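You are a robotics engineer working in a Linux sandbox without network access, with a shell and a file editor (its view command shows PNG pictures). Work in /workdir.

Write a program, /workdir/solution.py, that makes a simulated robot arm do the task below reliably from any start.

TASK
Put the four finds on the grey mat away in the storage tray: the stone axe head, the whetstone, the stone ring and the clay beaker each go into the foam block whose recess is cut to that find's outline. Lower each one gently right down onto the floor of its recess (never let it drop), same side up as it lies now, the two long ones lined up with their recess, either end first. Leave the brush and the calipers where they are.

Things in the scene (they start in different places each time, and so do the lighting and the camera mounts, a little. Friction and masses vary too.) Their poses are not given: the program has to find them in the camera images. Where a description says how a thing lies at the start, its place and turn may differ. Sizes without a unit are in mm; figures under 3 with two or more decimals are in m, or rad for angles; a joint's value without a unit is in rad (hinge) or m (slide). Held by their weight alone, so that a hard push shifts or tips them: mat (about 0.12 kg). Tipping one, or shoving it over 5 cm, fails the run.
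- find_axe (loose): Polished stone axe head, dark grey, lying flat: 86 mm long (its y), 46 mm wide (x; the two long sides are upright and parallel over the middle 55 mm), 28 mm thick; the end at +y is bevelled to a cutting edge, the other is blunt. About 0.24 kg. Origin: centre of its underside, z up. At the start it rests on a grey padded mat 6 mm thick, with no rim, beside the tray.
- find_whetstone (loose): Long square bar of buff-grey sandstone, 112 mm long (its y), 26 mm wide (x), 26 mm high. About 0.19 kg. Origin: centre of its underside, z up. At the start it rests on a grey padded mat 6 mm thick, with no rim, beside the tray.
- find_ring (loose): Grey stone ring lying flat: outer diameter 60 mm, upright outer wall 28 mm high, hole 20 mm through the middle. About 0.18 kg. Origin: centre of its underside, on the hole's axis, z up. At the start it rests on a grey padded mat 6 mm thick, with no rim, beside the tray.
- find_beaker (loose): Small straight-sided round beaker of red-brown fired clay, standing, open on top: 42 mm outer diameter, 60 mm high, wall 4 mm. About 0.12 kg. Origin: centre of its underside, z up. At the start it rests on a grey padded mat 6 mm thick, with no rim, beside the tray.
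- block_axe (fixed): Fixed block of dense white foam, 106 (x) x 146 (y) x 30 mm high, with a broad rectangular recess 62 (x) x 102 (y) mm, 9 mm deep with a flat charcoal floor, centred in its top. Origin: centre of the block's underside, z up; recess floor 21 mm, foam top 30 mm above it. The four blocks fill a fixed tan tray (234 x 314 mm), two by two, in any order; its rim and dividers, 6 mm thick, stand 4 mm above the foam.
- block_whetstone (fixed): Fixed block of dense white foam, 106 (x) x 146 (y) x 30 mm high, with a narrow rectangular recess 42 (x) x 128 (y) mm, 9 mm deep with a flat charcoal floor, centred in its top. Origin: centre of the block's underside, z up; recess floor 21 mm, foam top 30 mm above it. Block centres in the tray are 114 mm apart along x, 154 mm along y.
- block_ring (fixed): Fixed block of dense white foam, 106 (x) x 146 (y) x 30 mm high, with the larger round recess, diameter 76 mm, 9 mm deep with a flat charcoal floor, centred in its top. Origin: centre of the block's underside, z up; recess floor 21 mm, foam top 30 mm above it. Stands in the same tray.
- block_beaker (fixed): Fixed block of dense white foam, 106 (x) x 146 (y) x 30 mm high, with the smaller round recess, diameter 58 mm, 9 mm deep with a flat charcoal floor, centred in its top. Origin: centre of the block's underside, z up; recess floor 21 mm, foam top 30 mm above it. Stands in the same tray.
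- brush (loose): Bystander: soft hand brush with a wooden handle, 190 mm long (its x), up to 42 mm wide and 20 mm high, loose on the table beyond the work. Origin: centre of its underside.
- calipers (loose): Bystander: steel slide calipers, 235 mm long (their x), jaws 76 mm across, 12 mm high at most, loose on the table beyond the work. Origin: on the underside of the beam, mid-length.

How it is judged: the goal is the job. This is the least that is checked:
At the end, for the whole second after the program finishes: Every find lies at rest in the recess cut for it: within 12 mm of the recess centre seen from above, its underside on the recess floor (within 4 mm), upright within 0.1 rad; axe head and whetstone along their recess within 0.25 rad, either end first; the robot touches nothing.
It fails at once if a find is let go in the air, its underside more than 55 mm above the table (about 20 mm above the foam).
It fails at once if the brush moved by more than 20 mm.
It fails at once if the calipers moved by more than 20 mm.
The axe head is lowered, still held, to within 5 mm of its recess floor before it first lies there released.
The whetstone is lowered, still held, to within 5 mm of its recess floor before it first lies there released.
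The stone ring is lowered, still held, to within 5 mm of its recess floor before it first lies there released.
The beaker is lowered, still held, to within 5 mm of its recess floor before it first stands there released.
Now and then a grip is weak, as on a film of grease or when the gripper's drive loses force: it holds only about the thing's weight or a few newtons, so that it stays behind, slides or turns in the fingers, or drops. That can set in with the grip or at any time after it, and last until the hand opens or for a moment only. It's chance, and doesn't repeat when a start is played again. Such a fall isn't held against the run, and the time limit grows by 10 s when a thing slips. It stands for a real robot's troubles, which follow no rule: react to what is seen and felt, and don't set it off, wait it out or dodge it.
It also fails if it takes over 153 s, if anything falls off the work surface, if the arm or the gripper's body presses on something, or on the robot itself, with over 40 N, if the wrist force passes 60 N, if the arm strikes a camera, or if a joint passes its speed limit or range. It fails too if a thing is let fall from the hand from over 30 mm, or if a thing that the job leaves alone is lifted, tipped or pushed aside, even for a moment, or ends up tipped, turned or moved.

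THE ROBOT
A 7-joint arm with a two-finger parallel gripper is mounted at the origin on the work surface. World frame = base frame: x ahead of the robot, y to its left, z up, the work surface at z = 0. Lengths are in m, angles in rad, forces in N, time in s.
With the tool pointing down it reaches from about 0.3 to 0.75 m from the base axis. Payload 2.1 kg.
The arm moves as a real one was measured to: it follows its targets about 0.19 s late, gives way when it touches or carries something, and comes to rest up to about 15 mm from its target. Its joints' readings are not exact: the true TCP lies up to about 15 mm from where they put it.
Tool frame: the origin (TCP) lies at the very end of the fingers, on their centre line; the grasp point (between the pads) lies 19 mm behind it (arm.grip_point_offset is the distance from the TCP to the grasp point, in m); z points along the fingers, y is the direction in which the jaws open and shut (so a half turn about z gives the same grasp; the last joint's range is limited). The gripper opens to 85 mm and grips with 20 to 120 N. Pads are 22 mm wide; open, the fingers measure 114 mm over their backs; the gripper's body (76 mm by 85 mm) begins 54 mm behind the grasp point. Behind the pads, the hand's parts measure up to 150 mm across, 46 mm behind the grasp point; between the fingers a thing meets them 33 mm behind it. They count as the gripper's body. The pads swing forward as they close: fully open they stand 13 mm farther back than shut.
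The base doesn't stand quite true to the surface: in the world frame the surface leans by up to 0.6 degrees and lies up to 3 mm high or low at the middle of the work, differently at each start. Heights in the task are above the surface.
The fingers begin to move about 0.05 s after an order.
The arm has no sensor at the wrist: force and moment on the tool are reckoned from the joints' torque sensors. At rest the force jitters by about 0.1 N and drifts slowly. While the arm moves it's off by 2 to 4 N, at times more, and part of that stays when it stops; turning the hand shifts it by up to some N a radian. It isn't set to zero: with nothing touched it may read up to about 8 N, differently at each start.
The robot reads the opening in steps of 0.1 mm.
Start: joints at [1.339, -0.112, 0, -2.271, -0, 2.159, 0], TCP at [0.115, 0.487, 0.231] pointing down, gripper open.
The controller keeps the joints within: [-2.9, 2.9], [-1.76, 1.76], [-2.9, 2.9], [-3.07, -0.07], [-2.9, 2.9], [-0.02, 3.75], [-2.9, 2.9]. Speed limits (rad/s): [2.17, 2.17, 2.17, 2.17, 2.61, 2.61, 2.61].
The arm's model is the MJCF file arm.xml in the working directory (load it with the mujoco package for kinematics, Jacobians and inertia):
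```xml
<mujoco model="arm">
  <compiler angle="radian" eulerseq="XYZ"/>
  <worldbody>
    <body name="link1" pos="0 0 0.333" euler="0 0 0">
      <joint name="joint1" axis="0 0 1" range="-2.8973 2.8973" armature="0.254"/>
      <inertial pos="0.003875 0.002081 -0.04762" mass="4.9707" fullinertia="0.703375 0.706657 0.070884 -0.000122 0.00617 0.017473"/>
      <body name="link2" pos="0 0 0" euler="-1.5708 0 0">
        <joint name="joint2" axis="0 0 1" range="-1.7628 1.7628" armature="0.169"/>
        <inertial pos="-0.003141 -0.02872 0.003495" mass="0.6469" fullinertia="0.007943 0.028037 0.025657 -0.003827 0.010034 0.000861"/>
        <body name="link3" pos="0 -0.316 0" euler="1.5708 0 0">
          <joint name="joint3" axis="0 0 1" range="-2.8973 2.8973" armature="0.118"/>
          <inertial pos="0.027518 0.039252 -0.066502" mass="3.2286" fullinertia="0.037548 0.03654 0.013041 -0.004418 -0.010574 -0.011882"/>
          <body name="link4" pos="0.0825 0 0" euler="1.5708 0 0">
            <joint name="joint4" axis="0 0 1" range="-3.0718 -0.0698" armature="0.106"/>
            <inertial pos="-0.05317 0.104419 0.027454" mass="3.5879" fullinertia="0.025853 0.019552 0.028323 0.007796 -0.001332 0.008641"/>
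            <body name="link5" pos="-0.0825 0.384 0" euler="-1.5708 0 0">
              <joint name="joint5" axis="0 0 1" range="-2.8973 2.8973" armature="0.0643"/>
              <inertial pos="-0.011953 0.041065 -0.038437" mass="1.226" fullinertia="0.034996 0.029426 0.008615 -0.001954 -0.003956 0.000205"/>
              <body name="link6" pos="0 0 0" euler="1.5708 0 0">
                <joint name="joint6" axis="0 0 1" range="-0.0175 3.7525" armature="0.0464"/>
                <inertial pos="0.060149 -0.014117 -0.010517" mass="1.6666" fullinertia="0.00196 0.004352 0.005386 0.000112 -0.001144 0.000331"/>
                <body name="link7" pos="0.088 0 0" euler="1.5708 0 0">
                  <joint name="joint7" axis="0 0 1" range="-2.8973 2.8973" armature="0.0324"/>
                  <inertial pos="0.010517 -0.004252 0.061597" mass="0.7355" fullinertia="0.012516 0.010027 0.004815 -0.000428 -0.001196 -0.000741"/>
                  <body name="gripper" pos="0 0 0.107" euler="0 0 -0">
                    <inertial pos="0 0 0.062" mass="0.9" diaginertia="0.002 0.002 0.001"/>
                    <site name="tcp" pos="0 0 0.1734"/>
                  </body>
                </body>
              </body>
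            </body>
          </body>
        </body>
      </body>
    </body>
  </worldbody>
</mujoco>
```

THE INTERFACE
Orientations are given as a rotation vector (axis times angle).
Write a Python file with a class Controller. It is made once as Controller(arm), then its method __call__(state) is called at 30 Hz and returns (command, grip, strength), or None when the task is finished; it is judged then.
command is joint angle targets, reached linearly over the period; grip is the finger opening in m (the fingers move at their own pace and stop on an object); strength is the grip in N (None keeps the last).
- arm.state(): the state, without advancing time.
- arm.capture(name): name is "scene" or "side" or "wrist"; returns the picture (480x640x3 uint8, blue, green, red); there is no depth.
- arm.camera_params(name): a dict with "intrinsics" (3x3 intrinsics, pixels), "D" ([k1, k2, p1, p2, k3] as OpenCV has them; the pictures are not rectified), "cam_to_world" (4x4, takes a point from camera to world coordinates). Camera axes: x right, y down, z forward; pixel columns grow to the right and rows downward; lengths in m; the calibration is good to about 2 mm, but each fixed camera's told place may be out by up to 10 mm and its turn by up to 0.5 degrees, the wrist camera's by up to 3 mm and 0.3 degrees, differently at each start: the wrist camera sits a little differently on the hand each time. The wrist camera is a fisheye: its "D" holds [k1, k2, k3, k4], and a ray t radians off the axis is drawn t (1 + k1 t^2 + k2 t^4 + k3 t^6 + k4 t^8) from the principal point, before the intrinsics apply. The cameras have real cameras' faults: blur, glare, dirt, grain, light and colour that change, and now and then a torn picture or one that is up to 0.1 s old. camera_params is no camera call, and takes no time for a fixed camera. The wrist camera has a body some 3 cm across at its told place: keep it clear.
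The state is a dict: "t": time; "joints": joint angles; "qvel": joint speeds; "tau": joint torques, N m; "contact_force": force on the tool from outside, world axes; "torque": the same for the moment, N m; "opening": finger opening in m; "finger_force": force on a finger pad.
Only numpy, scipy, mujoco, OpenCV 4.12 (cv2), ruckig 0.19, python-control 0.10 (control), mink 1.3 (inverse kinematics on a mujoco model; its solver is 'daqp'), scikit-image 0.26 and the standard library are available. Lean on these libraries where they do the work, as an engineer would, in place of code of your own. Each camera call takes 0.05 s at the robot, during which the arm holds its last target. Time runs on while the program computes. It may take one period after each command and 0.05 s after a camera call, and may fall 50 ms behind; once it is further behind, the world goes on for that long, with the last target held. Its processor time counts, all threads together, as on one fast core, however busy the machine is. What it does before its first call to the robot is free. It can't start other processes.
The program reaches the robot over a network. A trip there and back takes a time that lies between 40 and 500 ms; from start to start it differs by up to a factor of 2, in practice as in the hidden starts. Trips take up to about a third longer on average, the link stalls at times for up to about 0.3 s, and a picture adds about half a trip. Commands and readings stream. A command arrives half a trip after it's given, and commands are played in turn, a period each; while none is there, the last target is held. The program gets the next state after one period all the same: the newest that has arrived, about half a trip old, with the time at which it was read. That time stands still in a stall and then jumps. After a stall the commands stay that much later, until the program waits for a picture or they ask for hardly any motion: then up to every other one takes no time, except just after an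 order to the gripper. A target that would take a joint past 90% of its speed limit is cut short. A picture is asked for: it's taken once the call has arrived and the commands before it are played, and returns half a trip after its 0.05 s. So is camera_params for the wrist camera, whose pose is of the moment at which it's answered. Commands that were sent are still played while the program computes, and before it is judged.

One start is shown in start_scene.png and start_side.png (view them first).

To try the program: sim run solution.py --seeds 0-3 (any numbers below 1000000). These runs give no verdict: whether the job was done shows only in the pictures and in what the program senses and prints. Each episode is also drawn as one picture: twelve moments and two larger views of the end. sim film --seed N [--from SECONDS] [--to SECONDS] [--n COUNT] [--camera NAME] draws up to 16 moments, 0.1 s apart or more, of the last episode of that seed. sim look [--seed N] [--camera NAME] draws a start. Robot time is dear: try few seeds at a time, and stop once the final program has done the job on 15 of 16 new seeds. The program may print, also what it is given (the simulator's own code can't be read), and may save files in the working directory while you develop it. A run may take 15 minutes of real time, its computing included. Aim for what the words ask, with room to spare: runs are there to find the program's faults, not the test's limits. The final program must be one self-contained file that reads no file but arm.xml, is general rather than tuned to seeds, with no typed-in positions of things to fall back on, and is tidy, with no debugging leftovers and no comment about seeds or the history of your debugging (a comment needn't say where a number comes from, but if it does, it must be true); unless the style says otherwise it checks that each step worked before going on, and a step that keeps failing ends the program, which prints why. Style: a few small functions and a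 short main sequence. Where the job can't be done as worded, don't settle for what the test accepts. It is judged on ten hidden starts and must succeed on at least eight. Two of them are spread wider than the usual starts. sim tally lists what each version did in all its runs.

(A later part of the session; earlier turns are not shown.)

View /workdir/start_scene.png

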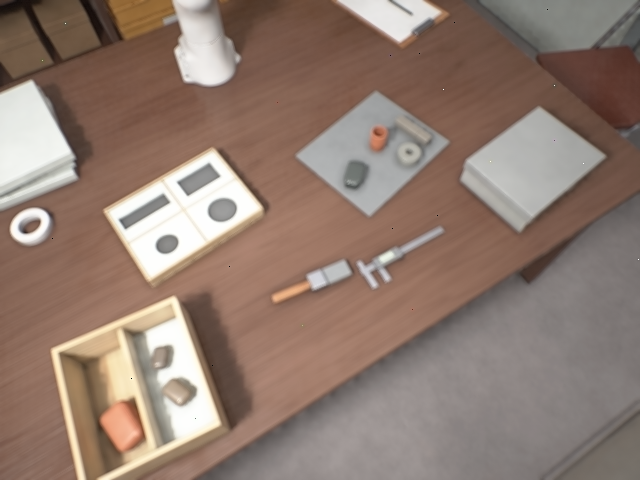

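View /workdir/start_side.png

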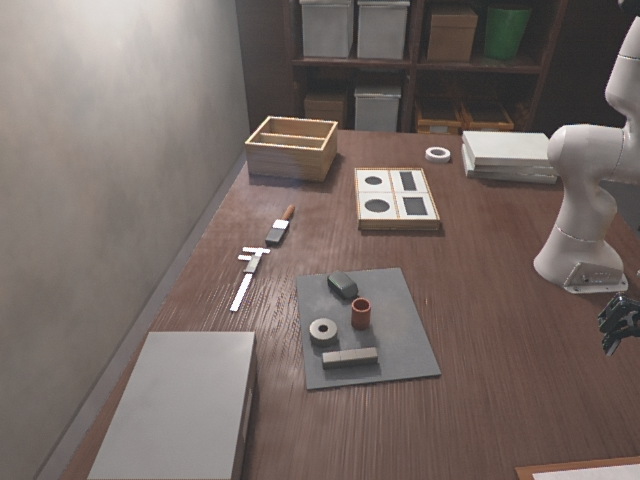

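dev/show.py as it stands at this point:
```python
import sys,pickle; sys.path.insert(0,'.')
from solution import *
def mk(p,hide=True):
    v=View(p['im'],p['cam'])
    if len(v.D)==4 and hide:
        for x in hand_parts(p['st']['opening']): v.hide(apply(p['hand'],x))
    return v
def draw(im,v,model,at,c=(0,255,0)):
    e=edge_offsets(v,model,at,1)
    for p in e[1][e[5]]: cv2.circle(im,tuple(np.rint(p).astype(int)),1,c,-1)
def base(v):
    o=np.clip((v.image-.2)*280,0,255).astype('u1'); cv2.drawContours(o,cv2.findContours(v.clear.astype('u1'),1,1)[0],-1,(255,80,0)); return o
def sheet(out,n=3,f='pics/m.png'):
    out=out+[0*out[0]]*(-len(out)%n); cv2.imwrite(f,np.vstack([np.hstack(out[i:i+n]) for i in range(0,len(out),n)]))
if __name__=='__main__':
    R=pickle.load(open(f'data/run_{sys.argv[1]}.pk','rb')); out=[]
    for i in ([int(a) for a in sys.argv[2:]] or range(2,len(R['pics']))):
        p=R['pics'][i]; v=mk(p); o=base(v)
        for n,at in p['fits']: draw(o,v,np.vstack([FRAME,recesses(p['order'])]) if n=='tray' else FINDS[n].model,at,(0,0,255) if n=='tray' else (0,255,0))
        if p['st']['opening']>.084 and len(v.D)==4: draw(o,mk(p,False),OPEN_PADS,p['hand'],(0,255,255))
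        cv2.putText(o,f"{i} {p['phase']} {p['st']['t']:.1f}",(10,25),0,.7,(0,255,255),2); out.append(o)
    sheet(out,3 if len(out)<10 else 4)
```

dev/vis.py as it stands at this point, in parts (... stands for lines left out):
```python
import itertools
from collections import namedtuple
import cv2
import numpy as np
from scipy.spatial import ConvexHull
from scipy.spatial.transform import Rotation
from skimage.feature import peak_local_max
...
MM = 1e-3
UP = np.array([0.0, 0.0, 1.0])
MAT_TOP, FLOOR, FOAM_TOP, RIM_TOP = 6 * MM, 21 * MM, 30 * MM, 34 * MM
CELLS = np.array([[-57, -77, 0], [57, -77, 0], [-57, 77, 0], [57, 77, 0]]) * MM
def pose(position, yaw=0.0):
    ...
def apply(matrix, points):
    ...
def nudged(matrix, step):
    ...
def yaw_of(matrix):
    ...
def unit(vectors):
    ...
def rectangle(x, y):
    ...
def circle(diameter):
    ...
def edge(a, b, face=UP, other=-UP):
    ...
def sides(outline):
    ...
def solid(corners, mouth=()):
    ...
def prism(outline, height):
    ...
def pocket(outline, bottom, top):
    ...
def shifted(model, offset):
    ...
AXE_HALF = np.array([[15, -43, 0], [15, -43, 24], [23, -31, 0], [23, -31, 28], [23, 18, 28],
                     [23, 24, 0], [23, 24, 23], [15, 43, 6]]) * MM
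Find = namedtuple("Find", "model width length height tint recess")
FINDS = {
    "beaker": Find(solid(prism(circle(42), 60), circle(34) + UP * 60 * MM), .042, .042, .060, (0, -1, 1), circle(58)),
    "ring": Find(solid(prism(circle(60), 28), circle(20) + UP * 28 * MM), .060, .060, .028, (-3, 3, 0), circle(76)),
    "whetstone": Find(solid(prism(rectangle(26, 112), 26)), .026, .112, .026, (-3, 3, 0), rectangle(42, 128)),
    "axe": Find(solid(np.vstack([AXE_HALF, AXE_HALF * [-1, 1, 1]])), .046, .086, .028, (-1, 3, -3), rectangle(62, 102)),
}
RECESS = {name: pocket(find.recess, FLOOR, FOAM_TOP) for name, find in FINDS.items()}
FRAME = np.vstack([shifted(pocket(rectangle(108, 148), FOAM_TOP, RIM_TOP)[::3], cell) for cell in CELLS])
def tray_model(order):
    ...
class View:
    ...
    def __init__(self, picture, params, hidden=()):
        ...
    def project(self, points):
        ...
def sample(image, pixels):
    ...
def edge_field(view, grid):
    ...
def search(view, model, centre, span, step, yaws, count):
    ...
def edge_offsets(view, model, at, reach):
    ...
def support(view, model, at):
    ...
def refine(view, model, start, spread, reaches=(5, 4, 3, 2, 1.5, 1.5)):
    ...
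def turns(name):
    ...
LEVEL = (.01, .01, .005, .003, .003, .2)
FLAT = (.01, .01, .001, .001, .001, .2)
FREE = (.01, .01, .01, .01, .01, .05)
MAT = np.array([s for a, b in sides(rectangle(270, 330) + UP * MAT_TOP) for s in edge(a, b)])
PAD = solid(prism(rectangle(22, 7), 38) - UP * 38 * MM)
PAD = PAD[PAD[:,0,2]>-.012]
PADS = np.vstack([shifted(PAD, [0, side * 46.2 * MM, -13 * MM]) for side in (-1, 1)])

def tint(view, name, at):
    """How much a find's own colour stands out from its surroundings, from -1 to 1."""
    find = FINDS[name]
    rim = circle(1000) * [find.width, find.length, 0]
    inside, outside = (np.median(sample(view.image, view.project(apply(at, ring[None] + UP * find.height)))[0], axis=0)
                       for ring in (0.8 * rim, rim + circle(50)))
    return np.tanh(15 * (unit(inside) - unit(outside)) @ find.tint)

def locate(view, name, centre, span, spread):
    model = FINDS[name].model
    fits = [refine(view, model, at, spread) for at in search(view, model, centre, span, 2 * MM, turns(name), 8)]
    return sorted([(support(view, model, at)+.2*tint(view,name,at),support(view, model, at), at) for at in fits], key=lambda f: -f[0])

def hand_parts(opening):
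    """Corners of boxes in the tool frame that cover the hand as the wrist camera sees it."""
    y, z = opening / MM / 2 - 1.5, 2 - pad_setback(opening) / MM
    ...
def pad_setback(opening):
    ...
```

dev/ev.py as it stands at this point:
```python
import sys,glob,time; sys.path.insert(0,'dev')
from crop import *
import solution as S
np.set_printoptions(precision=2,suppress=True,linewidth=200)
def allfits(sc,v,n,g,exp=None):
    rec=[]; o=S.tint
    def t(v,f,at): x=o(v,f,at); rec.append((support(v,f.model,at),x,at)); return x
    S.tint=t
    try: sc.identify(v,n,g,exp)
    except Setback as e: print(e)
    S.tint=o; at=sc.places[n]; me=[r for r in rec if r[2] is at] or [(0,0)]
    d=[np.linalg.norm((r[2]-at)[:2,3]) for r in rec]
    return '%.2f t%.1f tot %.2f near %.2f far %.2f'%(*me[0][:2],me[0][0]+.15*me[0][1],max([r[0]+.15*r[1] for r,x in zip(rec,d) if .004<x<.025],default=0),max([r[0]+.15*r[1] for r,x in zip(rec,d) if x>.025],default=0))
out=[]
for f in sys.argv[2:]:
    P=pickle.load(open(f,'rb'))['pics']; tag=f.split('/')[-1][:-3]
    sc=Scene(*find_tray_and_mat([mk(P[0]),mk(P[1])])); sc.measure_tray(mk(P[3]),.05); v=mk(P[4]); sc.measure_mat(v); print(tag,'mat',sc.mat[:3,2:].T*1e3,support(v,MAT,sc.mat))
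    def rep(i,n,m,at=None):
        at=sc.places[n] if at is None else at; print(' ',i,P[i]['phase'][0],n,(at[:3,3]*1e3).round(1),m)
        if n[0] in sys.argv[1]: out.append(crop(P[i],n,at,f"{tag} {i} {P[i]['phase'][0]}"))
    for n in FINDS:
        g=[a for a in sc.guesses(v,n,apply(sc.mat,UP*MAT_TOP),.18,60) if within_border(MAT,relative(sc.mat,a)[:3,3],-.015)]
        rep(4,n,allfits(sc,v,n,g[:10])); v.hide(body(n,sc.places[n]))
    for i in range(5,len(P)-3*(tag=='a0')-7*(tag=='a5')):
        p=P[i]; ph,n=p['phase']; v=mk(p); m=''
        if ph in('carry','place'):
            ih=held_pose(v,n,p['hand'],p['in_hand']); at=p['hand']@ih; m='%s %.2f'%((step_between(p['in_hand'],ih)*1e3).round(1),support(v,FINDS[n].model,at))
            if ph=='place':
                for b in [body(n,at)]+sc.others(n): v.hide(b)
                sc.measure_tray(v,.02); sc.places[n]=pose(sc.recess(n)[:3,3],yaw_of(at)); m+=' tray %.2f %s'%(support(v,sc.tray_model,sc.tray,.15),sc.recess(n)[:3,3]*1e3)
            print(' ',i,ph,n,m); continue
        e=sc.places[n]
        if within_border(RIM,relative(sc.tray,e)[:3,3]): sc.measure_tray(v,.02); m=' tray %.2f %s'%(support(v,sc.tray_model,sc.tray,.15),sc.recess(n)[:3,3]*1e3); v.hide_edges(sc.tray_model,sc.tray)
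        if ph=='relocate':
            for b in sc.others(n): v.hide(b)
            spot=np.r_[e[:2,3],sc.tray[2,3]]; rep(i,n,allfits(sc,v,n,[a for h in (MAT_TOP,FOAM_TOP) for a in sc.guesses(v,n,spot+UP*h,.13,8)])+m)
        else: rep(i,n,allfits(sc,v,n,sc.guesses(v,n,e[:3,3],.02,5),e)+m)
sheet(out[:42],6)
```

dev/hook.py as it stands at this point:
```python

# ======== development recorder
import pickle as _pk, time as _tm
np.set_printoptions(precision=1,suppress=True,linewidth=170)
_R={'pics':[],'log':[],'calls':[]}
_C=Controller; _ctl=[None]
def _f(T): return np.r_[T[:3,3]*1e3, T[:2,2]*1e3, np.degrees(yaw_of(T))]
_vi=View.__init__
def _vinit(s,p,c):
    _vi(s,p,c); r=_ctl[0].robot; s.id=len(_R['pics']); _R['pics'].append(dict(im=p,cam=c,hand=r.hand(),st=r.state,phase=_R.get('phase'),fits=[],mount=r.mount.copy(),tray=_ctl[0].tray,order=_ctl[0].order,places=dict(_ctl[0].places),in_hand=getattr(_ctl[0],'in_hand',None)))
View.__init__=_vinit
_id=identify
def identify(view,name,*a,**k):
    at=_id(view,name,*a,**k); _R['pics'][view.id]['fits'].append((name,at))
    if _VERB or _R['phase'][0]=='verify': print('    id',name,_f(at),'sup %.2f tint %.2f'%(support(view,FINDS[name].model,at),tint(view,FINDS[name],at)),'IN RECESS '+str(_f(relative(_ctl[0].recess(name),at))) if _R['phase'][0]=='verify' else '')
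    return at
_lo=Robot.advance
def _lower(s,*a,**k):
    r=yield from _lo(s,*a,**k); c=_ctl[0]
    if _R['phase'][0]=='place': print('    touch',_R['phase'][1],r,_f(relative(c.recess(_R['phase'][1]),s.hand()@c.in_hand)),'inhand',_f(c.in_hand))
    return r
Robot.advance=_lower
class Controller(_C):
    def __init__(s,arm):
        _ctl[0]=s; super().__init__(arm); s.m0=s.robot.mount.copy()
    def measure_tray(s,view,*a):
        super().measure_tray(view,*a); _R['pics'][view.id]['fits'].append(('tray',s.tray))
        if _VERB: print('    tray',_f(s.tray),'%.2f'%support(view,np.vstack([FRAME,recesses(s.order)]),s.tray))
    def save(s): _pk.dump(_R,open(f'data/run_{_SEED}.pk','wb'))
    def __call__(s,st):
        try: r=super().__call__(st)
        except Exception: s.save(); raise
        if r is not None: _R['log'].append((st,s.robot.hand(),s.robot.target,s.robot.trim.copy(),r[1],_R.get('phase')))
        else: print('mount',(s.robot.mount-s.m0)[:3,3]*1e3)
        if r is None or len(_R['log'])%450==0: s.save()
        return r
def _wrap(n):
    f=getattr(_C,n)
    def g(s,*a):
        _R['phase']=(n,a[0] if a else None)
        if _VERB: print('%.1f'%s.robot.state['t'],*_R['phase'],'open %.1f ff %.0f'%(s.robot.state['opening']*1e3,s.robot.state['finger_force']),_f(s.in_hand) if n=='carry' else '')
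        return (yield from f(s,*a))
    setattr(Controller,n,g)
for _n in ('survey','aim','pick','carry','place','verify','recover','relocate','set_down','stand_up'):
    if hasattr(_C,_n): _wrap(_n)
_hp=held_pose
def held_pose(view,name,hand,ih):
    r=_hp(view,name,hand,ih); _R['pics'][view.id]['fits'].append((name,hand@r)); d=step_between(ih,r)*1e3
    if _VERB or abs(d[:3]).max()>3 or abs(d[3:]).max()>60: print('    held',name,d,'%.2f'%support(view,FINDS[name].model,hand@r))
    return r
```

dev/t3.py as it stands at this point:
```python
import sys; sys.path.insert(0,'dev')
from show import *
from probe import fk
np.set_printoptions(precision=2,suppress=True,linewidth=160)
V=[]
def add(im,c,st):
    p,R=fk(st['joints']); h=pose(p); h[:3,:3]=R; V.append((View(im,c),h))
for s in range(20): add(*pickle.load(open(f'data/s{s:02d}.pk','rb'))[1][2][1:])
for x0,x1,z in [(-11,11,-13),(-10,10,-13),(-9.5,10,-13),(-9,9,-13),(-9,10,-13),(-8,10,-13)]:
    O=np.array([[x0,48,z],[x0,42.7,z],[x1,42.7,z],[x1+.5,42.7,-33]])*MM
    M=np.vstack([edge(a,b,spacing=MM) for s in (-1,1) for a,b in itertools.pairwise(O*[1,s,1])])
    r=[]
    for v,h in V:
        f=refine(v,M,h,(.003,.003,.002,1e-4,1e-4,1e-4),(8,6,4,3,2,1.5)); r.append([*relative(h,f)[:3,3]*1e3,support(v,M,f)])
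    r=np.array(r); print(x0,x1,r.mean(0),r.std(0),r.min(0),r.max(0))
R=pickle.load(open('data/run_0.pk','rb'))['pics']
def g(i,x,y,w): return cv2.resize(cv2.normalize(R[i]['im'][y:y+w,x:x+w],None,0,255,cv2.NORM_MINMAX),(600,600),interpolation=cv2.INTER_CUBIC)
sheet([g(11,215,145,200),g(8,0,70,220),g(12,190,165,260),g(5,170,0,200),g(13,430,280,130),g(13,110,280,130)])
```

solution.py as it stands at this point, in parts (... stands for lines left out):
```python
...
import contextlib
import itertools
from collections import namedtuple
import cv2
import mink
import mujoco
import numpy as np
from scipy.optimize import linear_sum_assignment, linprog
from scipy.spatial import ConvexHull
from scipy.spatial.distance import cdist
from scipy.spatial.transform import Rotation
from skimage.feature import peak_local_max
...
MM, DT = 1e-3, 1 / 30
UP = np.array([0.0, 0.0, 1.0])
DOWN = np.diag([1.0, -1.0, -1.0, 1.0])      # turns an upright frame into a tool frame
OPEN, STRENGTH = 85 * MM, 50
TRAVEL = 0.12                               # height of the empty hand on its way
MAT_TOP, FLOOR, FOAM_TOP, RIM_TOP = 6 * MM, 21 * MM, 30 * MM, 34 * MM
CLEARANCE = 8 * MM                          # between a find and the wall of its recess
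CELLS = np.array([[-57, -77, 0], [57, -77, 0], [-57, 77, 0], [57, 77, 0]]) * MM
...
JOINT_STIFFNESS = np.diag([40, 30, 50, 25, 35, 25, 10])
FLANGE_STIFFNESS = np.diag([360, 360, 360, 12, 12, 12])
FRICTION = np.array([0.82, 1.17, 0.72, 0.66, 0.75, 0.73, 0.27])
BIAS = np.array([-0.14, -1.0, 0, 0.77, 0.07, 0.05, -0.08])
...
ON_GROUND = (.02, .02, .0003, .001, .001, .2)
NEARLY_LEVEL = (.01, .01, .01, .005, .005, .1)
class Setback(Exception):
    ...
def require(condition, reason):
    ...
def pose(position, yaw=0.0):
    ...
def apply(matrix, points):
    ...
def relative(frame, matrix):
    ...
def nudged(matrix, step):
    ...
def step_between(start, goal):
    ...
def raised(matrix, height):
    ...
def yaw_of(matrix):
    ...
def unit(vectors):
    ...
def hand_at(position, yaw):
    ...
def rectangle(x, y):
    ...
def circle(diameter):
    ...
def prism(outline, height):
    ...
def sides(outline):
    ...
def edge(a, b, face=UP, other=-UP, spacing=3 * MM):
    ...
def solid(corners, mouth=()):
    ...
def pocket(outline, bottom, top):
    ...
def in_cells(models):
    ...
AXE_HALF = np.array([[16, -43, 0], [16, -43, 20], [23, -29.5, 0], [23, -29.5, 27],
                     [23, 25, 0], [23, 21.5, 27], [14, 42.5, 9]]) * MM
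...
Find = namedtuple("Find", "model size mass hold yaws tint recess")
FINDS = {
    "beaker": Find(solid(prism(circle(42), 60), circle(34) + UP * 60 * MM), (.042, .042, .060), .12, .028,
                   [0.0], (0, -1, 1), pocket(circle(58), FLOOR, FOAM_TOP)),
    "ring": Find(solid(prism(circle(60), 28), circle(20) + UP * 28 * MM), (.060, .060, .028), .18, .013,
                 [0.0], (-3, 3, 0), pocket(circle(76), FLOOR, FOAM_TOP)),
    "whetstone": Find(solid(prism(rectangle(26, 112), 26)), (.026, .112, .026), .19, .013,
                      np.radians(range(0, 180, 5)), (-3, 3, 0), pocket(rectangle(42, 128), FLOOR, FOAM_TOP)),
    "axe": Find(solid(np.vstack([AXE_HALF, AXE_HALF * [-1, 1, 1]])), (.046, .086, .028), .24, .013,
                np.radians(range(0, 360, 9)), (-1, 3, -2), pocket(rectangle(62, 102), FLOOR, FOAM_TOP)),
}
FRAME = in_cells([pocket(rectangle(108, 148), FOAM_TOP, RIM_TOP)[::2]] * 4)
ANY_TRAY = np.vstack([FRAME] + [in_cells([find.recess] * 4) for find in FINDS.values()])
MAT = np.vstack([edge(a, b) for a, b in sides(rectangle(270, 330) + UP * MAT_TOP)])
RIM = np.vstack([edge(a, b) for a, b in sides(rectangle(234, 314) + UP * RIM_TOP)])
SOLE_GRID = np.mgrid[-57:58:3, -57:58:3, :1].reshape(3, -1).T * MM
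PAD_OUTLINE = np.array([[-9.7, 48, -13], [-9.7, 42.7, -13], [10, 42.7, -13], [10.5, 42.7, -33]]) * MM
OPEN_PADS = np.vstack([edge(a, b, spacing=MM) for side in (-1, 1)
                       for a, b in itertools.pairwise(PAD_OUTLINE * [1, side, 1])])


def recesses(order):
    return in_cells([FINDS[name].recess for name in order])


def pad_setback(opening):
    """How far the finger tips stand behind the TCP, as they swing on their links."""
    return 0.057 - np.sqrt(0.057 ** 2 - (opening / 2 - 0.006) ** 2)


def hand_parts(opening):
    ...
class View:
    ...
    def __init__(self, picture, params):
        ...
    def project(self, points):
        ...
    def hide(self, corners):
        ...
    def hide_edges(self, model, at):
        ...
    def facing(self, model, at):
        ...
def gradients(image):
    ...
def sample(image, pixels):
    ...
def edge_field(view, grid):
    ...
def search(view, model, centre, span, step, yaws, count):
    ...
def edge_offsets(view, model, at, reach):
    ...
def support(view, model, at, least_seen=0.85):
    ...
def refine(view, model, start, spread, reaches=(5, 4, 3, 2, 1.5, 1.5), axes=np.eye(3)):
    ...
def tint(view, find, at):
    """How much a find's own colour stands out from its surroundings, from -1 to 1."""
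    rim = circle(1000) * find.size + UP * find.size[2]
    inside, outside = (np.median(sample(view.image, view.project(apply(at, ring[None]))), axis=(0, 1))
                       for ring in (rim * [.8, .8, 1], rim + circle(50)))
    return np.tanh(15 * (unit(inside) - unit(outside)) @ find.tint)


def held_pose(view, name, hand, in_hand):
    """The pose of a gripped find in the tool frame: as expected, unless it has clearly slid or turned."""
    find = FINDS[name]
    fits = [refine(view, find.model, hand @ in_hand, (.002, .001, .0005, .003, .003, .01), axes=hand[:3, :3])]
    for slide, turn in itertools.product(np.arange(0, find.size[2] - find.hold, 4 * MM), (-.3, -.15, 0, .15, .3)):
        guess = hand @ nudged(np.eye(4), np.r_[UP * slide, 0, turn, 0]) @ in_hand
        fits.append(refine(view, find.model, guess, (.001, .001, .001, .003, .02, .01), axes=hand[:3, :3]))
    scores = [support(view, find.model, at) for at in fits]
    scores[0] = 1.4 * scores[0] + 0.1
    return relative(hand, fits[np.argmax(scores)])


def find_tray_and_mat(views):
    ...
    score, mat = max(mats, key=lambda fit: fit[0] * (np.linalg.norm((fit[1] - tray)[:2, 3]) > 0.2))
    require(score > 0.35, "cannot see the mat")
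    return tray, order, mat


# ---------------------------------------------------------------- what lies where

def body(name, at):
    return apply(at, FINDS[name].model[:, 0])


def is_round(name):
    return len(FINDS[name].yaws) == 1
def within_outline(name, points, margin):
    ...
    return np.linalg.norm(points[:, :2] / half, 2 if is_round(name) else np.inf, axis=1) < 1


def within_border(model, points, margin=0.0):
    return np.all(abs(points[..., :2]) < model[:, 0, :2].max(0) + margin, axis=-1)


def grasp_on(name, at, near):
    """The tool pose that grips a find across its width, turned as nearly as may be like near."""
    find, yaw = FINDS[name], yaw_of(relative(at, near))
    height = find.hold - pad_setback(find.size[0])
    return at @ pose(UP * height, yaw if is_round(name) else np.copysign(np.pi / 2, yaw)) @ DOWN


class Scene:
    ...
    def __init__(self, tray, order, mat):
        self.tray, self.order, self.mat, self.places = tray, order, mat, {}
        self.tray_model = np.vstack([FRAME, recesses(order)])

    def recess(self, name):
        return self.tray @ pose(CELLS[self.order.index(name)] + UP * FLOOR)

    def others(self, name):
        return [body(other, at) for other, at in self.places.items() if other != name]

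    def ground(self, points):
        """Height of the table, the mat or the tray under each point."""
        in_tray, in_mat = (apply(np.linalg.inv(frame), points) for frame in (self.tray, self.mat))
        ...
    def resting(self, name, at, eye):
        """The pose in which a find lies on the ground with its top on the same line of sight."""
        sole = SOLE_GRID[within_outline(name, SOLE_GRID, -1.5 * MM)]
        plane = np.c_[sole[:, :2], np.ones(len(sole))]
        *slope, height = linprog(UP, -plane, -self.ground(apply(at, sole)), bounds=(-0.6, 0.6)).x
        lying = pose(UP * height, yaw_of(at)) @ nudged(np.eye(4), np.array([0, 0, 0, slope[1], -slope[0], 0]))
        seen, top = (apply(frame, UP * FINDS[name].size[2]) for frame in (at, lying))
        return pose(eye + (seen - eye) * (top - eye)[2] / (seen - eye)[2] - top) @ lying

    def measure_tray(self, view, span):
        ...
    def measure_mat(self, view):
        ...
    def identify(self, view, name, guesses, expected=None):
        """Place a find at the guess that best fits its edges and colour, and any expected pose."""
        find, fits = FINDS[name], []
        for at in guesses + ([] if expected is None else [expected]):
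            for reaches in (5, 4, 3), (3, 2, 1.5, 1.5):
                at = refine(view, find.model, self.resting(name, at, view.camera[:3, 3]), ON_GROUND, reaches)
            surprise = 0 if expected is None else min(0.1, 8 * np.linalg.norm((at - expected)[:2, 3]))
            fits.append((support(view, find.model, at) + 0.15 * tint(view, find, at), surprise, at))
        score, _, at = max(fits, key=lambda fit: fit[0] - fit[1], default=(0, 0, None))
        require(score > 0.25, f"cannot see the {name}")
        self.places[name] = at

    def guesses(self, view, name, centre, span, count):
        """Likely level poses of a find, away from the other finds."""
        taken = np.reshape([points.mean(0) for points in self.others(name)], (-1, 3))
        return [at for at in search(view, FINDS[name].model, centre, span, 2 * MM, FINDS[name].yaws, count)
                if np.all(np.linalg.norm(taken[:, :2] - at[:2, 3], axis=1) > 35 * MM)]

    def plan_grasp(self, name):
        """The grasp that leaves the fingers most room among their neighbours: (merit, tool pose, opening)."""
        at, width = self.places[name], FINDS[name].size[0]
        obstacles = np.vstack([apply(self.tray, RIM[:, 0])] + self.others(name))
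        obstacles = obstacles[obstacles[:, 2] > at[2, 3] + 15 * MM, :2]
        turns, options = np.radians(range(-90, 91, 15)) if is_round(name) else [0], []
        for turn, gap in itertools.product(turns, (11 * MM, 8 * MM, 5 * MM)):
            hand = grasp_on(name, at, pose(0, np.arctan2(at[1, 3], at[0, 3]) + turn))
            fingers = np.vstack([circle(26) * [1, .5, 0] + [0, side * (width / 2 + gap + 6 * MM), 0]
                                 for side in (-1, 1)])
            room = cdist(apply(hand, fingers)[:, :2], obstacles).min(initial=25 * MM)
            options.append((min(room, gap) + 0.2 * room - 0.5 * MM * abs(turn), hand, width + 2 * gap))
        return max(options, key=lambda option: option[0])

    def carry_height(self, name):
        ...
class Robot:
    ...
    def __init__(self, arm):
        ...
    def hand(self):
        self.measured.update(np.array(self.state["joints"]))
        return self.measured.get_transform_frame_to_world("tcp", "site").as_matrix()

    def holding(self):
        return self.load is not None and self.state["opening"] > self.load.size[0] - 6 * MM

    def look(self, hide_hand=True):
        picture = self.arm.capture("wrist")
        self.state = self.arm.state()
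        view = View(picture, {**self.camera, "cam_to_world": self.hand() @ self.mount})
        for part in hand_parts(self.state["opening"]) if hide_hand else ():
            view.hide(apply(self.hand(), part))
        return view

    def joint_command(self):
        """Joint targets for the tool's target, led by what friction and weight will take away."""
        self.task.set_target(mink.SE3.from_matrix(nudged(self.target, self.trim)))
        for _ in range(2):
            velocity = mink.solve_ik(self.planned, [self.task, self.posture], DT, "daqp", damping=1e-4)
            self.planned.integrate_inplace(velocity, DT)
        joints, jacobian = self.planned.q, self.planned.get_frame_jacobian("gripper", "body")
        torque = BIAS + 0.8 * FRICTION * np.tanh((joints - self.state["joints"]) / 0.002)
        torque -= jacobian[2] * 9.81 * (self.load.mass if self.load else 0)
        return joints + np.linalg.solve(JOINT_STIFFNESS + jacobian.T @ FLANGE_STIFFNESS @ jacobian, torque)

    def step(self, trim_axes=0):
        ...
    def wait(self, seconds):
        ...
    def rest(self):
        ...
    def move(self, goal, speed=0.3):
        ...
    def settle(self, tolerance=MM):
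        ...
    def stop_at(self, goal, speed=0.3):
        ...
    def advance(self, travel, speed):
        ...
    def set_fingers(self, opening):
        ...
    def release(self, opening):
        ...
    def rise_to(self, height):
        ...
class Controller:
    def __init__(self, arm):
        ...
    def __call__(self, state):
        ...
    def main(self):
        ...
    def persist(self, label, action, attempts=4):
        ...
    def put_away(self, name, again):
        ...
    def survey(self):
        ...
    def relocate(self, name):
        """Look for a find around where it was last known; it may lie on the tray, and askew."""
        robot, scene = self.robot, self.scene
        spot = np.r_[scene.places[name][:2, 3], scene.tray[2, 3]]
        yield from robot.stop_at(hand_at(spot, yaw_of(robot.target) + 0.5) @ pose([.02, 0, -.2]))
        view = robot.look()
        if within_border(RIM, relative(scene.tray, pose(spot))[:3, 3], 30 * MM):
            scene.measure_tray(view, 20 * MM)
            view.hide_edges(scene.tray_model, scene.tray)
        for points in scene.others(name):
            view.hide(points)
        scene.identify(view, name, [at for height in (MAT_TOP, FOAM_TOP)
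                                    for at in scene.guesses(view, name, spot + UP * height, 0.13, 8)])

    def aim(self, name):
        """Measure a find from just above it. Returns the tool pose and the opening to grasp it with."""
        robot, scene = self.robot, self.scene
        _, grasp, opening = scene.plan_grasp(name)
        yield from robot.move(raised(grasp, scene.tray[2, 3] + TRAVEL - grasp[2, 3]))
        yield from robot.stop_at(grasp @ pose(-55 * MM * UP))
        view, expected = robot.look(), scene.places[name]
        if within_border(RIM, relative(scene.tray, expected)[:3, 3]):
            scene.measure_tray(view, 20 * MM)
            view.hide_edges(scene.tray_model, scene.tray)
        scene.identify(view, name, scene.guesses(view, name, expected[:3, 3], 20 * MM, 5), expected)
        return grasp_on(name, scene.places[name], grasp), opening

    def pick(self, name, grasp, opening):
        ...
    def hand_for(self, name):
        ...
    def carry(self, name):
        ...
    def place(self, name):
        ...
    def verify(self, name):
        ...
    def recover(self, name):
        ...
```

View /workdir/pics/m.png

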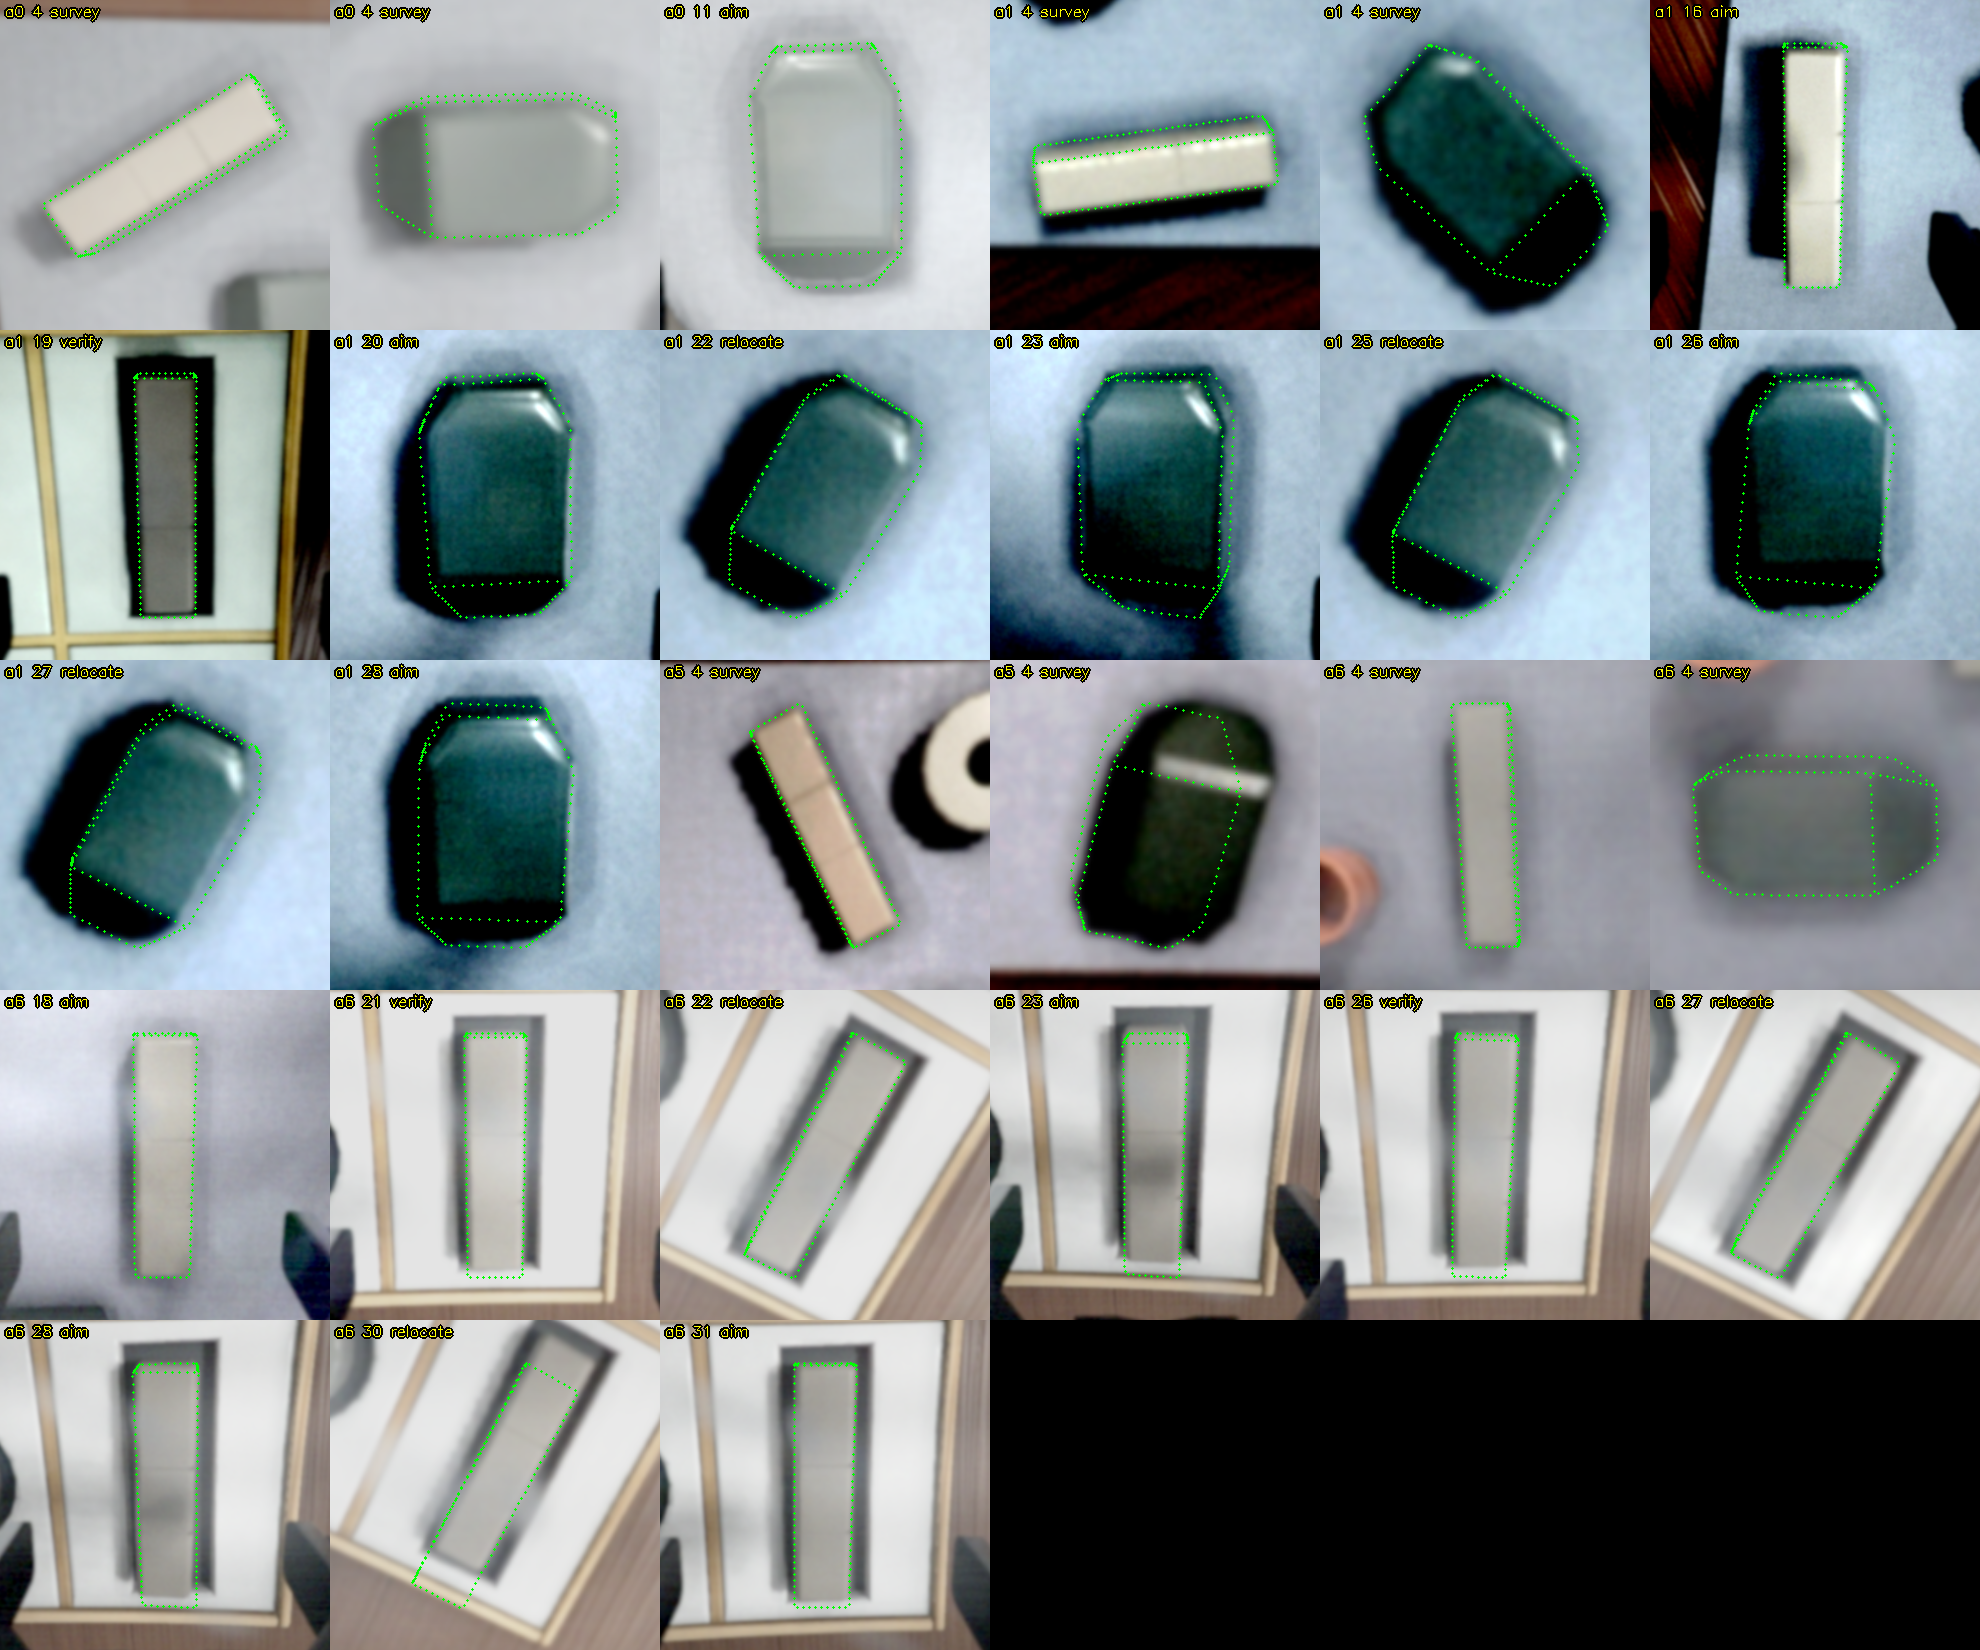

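```bash
cd /workdir; python - <<'E'
s=open('solution.py').read()
def cut(a,b,new):
    global s
    i=s.index(a); j=s.index(b,i) if b else len(s); s=s[:i]+new+s[j:]
cut('def tint','def held_pose','''def tint(view, name, at):
    """How evenly and how clearly a find's top shows its own colour against the surroundings, up to 1."""
    find = FINDS[name]
    inside, outside = (sample(view.image, view.project(apply(at, points[None] + UP * find.size[2])))[0]
                       for points in (sole(name, -3.5 * MM), circle(1000) * find.size + circle(50)))
    colour = np.median(inside, axis=0)
    evenness = np.mean(1 / (1 + np.sum((inside - colour) ** 2, axis=1) / 0.06 ** 2))
    return np.tanh(15 * (unit(colour) - unit(np.median(outside, axis=0))) @ find.tint) * evenness


''')
i=s.index('def body(name'); j=s.index('def grasp_on'); blk=s[i:j]; s=s[:i]+s[j:]
s=s.replace('def pad_setback',blk+'''def sole(name, margin):
    """A grid of points on a find's underside."""
    grid = np.mgrid[-57:58:3, -57:58:3, :1].reshape(3, -1).T * MM
    return grid[within_outline(name, grid, margin)]


def pad_setback''')
s=s.replace("SOLE_GRID = np.mgrid[-57:58:3, -57:58:3, :1].reshape(3, -1).T * MM\n","")
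cut('        sole = SOLE','        lying = pose','''        points = sole(name, -MM)
        *slope, height = linprog(UP, -(points + UP), -self.ground(apply(at, points)), bounds=(-0.6, 0.6)).x
''')
s=s.replace("0.15 * tint(view, find, at)","0.4 * tint(view, name, at)")
s=s.replace("(11 * MM, 8 * MM, 5 * MM)):","np.minimum(np.array([18, 14, 11, 8, 5]) * MM, (OPEN - width) / 2)):")
s=s.replace('''    def guesses(self''','''    def anchor(self, view, name, expected):
        """Shift the mat and the finds on it by the error that a close view of one of them reveals."""
        at = refine(view, FINDS[name].model, self.places[name], (.01, .01, .002, .001, .001, .1), (3, 2, 1.5))
        shift = pose((at - expected)[:3, 3])
        for other, place in self.places.items():
            if not self.on_tray(place):
                self.places[other] = at if other == name else shift @ place
        self.mat = shift @ self.mat

    def guesses(self''')
s=s.replace('''    def others(self''','''    def on_tray(self, at, margin=0.0):
        return within_border(RIM, relative(self.tray, at)[:3, 3], margin)

    def others(self''')
s=s.replace("within_border(RIM, relative(scene.tray, pose(spot))[:3, 3], 30 * MM)","scene.on_tray(pose(spot), 30 * MM)").replace("within_border(RIM, relative(scene.tray, expected)[:3, 3])","scene.on_tray(expected)")
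s=s.replace('''20 * MM, 5), expected)
''','''20 * MM, 5), expected)
        if is_round(name) and not scene.on_tray(expected, 30 * MM):
            scene.anchor(view, name, expected)
''')
cut('    def look(self','    def joint_command','''    def snapshot(self):
        picture = self.arm.capture("wrist")
        self.state = self.arm.state()
        return View(picture, {**self.camera, "cam_to_world": self.hand() @ self.mount})

    def look(self):
        view = self.snapshot()
        for part in hand_parts(self.state["opening"]):
            view.hide(apply(self.hand(), part))
        return view

    def calibrate_camera(self):
        """Correct the camera's place on the hand from where it sees the open finger tips."""
        view = self.snapshot()
        pads = refine(view, OPEN_PADS, self.hand(), (.003, .003, .002, 1e-4, 1e-4, 1e-4), (8, 6, 4, 3, 2, 1.5))
        if support(view, OPEN_PADS, pads) > 0.45:
            self.mount = relative(pads, view.camera)

''')
open('solution.py','w').write(s)
s=open('dev/ev.py').read()
s=s.replace("support(v,f.model,at),x","support(v,FINDS[f].model,at),x").replace(".15*me",".4*me").replace(".15*r[1]",".4*r[1]")
s=s.replace("e)+m)\nsheet","e)+m)\n        if ph=='aim' and is_round(n) and not sc.on_tray(e,.03): sc.anchor(v,n,e)\nsheet")
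open('dev/ev.py','w').write(s)
E
cat > dev/hook.py <<'E'

# ======== development recorder
import pickle as _pk
np.set_printoptions(precision=1,suppress=True,linewidth=170)
_R={'pics':[],'log':[]}
_C=Controller; _ctl=[None]
def _f(T): return np.r_[T[:3,3]*1e3, T[:2,2]*1e3, np.degrees(yaw_of(T))]
_vi=View.__init__
def _vinit(s,p,c):
    _vi(s,p,c); C=_ctl[0]; r=C.robot; sc=C.scene; s.id=len(_R['pics']); _R['pics'].append(dict(im=p,cam=c,hand=r.hand(),st=r.state,phase=_R.get('phase'),fits=[],tray=sc and sc.tray,mat=sc and sc.mat,order=sc and sc.order,places=sc and dict(sc.places),in_hand=C.in_hand))
View.__init__=_vinit
_id=Scene.identify
def _identify(s,view,name,*a,**k):
    _id(s,view,name,*a,**k); at=s.places[name]; _R['pics'][view.id]['fits'].append((name,at)); ph=_R['phase'][0]
    if ph=='verify': print('    IN RECESS',name,_f(relative(s.recess(name),at)),'sup %.2f'%support(view,FINDS[name].model,at))
    elif _VERB or ph=='relocate': print('    id',name,_f(at),'sup %.2f tint %.2f'%(support(view,FINDS[name].model,at),tint(view,name,at)))
Scene.identify=_identify
_mt=Scene.measure_tray
def _m(s,view,*a):
    _mt(s,view,*a); _R['pics'][view.id]['fits'].append(('tray',s.tray))
Scene.measure_tray=_m
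_lo=Robot.advance
def _lower(s,*a,**k):
    r=yield from _lo(s,*a,**k); c=_ctl[0]
    if _R['phase'][0]=='place': print('    touch',_R['phase'][1],r,_f(relative(c.scene.recess(_R['phase'][1]),s.hand()@c.in_hand))[:5],'inhand',_f(c.in_hand)[:3])
    return r
Robot.advance=_lower
class Controller(_C):
    def __init__(s,arm):
        _ctl[0]=s; super().__init__(arm); s.m0=s.robot.mount.copy()
    def save(s): _pk.dump(_R,open(f'data/run_{_SEED}.pk','wb'))
    def __call__(s,st):
        try: r=super().__call__(st)
        except Exception: s.save(); raise
        if r is not None: _R['log'].append((st,s.robot.hand(),s.robot.target,s.robot.trim.copy(),r[1],_R.get('phase')))
        else: print('mount',(s.robot.mount-s.m0)[:3,3]*1e3)
        if r is None or len(_R['log'])%450==0: s.save()
        return r
def _wrap(n):
    f=getattr(_C,n)
    def g(s,*a):
        _R['phase']=(n,a[0] if a else None)
        if _VERB: print('%.1f'%s.robot.state['t'],*_R['phase'],'open %.1f ff %.0f'%(s.robot.state['opening']*1e3,s.robot.state['finger_force']))
        return (yield from f(s,*a))
    setattr(Controller,n,g)
for _n in ('survey','aim','pick','carry','place','verify','recover','relocate','stand_up'):
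    if hasattr(_C,_n): _wrap(_n)
_hp=held_pose
def held_pose(view,name,hand,ih):
    r=_hp(view,name,hand,ih); _R['pics'][view.id]['fits'].append((name,hand@r)); d=step_between(ih,r)*1e3
    if _VERB or abs(d[:3]).max()>3 or abs(d[3:]).max()>60: print('    held',name,d,'%.2f'%support(view,FINDS[name].model,hand@r))
    return r
E
OMP_NUM_THREADS=1 python dev/ev.py wa data/old/a*.pk | grep -E "axe|whet|survey" | grep -vE "carry|place"
cat > dev/t5.py <<'E'
import sys; sys.path.insert(0,'dev')
from show import *
np.set_printoptions(precision=3,suppress=True)
for s in range(20):
    V=[View(im,c) for n,im,c,_ in pickle.load(open(f'data/s{s:02d}.pk','rb'))[1][:2]]
    t,o,m=find_tray_and_mat(V); print(s,t[:2,3],''.join(n[0] for n in o),'%.2f %.2f'%(yaw_of(t),max(support(v,recesses(o),t) for v in V)),m[:2,3],'%.2f'%max(support(v,MAT,m) for v in V))
E
OMP_NUM_THREADS=1 python dev/t5.py
```

```text
  4 survey beaker [ 613.3 -330.4   16.3] 0.69 t0.2 tot 0.75 near 0.34 far 0.26
  4 survey ring [ 567.2 -201.9   14.8] 0.74 t0.6 tot 0.99 near 0.26 far 0.43
  4 survey whetstone [ 445.5 -370.7   14.9] 0.59 t0.8 tot 0.91 near 0.66 far 0.50
  4 survey axe [ 512.3 -307.2   15.1] 0.58 t0.3 tot 0.71 near 0.52 far 0.60
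  11 aim axe [ 509.1 -299.6   11.7] 0.51 t0.3 tot 0.63 near 0.50 far 0.00
  4 survey beaker [523.8  24.7  14.1] 0.73 t0.2 tot 0.80 near 0.28 far 0.45
  4 survey ring [502.9 254.5  12.4] 0.84 t0.6 tot 1.09 near 0.32 far 0.57
  4 survey whetstone [627.  128.3  14.8] 0.66 t0.7 tot 0.94 near 0.36 far 0.43
  4 survey axe [502.5 144.1  13.1] 0.43 t0.4 tot 0.60 near 0.49 far 0.47
  16 aim whetstone [621.5 130.1  15.7] 0.44 t0.5 tot 0.65 near 0.48 far 0.35
  19 verify whetstone [ 446.5 -408.7   34.3] 0.54 t0.4 tot 0.71 near 0.59 far 0.37 tray 0.56 [ 446.3  -408.81   34.43]
  20 aim axe [498.  148.2  14. ] 0.38 t0.3 tot 0.50 near 0.54 far 0.00
  22 relocate axe [501.9 149.4  14.1] 0.43 t0.3 tot 0.53 near 0.48 far 0.31
  23 aim axe [500.6 152.7  14. ] 0.41 t0.2 tot 0.48 near 0.50 far 0.00
  25 relocate axe [502.6 153.2  14.1] 0.45 t0.3 tot 0.56 near 0.47 far 0.23
  26 aim axe [503.6 152.4  14.1] 0.32 t0.2 tot 0.41 near 0.41 far 0.00
  27 relocate axe [502.1 154.6  14.1] 0.45 t0.2 tot 0.55 near 0.52 far 0.31
  28 aim axe [501.6 154.   14.1] 0.29 t0.3 tot 0.41 near 0.41 far 0.00
  4 survey beaker [469.9 106.9  12.4] 0.75 t0.1 tot 0.80 near 0.36 far 0.35
  4 survey ring [437.  347.5  12.5] 0.74 t0.5 tot 0.95 near 0.35 far 0.55
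  4 survey whetstone [440.2 268.3  12.4] 0.62 t0.6 tot 0.86 near 0.00 far 0.65
  4 survey axe [580.5 271.1  14.3] 0.41 t0.3 tot 0.55 near 0.47 far 0.51
  4 survey beaker [ 542.3 -294.1   16.7] 0.65 t0.2 tot 0.73 near 0.30 far 0.25
  4 survey ring [586.4 -91.4  15.6] 0.68 t0.5 tot 0.88 near 0.35 far 0.46
  4 survey whetstone [ 494.7 -225.7   15.6] 0.58 t0.8 tot 0.92 near 0.79 far 0.08
  4 survey axe [ 618.6 -259.5   17.2] 0.43 t0.6 tot 0.65 near 0.00 far 0.52
  18 aim whetstone [ 489.7 -218.8   13. ] 0.59 t0.5 tot 0.78 near 0.60 far 0.22
  21 verify whetstone [515.6 303.9  40.5] 0.59 t0.4 tot 0.74 near 0.63 far 0.16 tray 0.64 [513.56 304.35  40.47]
  22 relocate whetstone [518.9 302.9  40.2] 0.59 t0.5 tot 0.78 near 0.67 far 0.54 tray 0.73 [517.67 304.6   40.24]
  23 aim whetstone [513.6 308.3  39.5] 0.56 t0.3 tot 0.68 near 0.61 far 0.28 tray 0.56 [511.55 304.97  39.41]
  26 verify whetstone [516.5 304.2  41.9] 0.61 t0.3 tot 0.75 near 0.62 far 0.12 tray 0.61 [513.53 302.67  41.94]
  27 relocate whetstone [519.7 303.4  40.6] 0.60 t0.4 tot 0.78 near 0.67 far 0.55 tray 0.70 [517.75 304.64  40.59]
  28 aim whetstone [512.8 306.3  39.7] 0.47 t0.3 tot 0.58 near 0.42 far 0.03 tray 0.57 [511.22 304.96  39.65]
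  30 relocate whetstone [521.4 321.   45.4] 0.62 t0.4 tot 0.76 near 0.75 far 0.55 tray 0.73 [517.82 304.82  40.63]
  31 aim whetstone [516.  303.7  40.5] 0.57 t0.5 tot 0.75 near 0.54 far 0.29 tray 0.54 [512.78 304.33  40.4 ]
0 [0.525 0.165] brwa 3.00 0.88 [ 0.501 -0.26 ] 0.87
1 [ 0.486 -0.308] wbar 0.14 0.87 [0.512 0.146] 0.88
2 [0.509 0.189] wabr 3.02 0.89 [ 0.505 -0.248] 0.92
3 [ 0.506 -0.192] awbr 0.02 0.78 [0.564 0.197] 0.94
4 [0.517 0.275] arwb 3.02 0.81 [ 0.635 -0.089] 0.87
5 [ 0.538 -0.163] abwr 3.09 0.82 [0.469 0.231] 0.92
6 [0.547 0.231] abwr -0.03 0.85 [ 0.528 -0.176] 0.88
7 [ 0.51  -0.253] rbaw 3.06 0.87 [0.516 0.138] 0.91
8 [0.462 0.126] arwb 0.08 0.77 [ 0.542 -0.284] 0.89
9 [ 0.549 -0.151] abrw 0.08 0.86 [0.455 0.26 ] 0.88
10 [0.532 0.229] rwab 3.04 0.85 [ 0.483 -0.175] 0.91
11 [0.481 0.094] warb 3.00 0.84 [ 0.437 -0.296] 0.86
12 [ 0.5   -0.248] bwra 3.04 0.81 [0.508 0.236] 0.91
13 [ 0.49  -0.162] bwra 3.07 0.83 [0.534 0.205] 0.89
14 [ 0.495 -0.296] awrb 0.12 0.79 [0.501 0.181] 0.93
15 [0.519 0.323] wabr 3.01 0.81 [ 0.602 -0.076] 0.92
16 [ 0.423 -0.277] rwba -0.05 0.84 [0.558 0.196] 0.90
17 [0.504 0.202] arwb -0.04 0.79 [ 0.454 -0.309] 0.91
18 [ 0.546 -0.224] rabw 3.02 0.87 [0.533 0.185] 0.93
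19 [ 0.449 -0.183] rwab 3.02 0.85 [ 0.761 -0.534] 0.90
```

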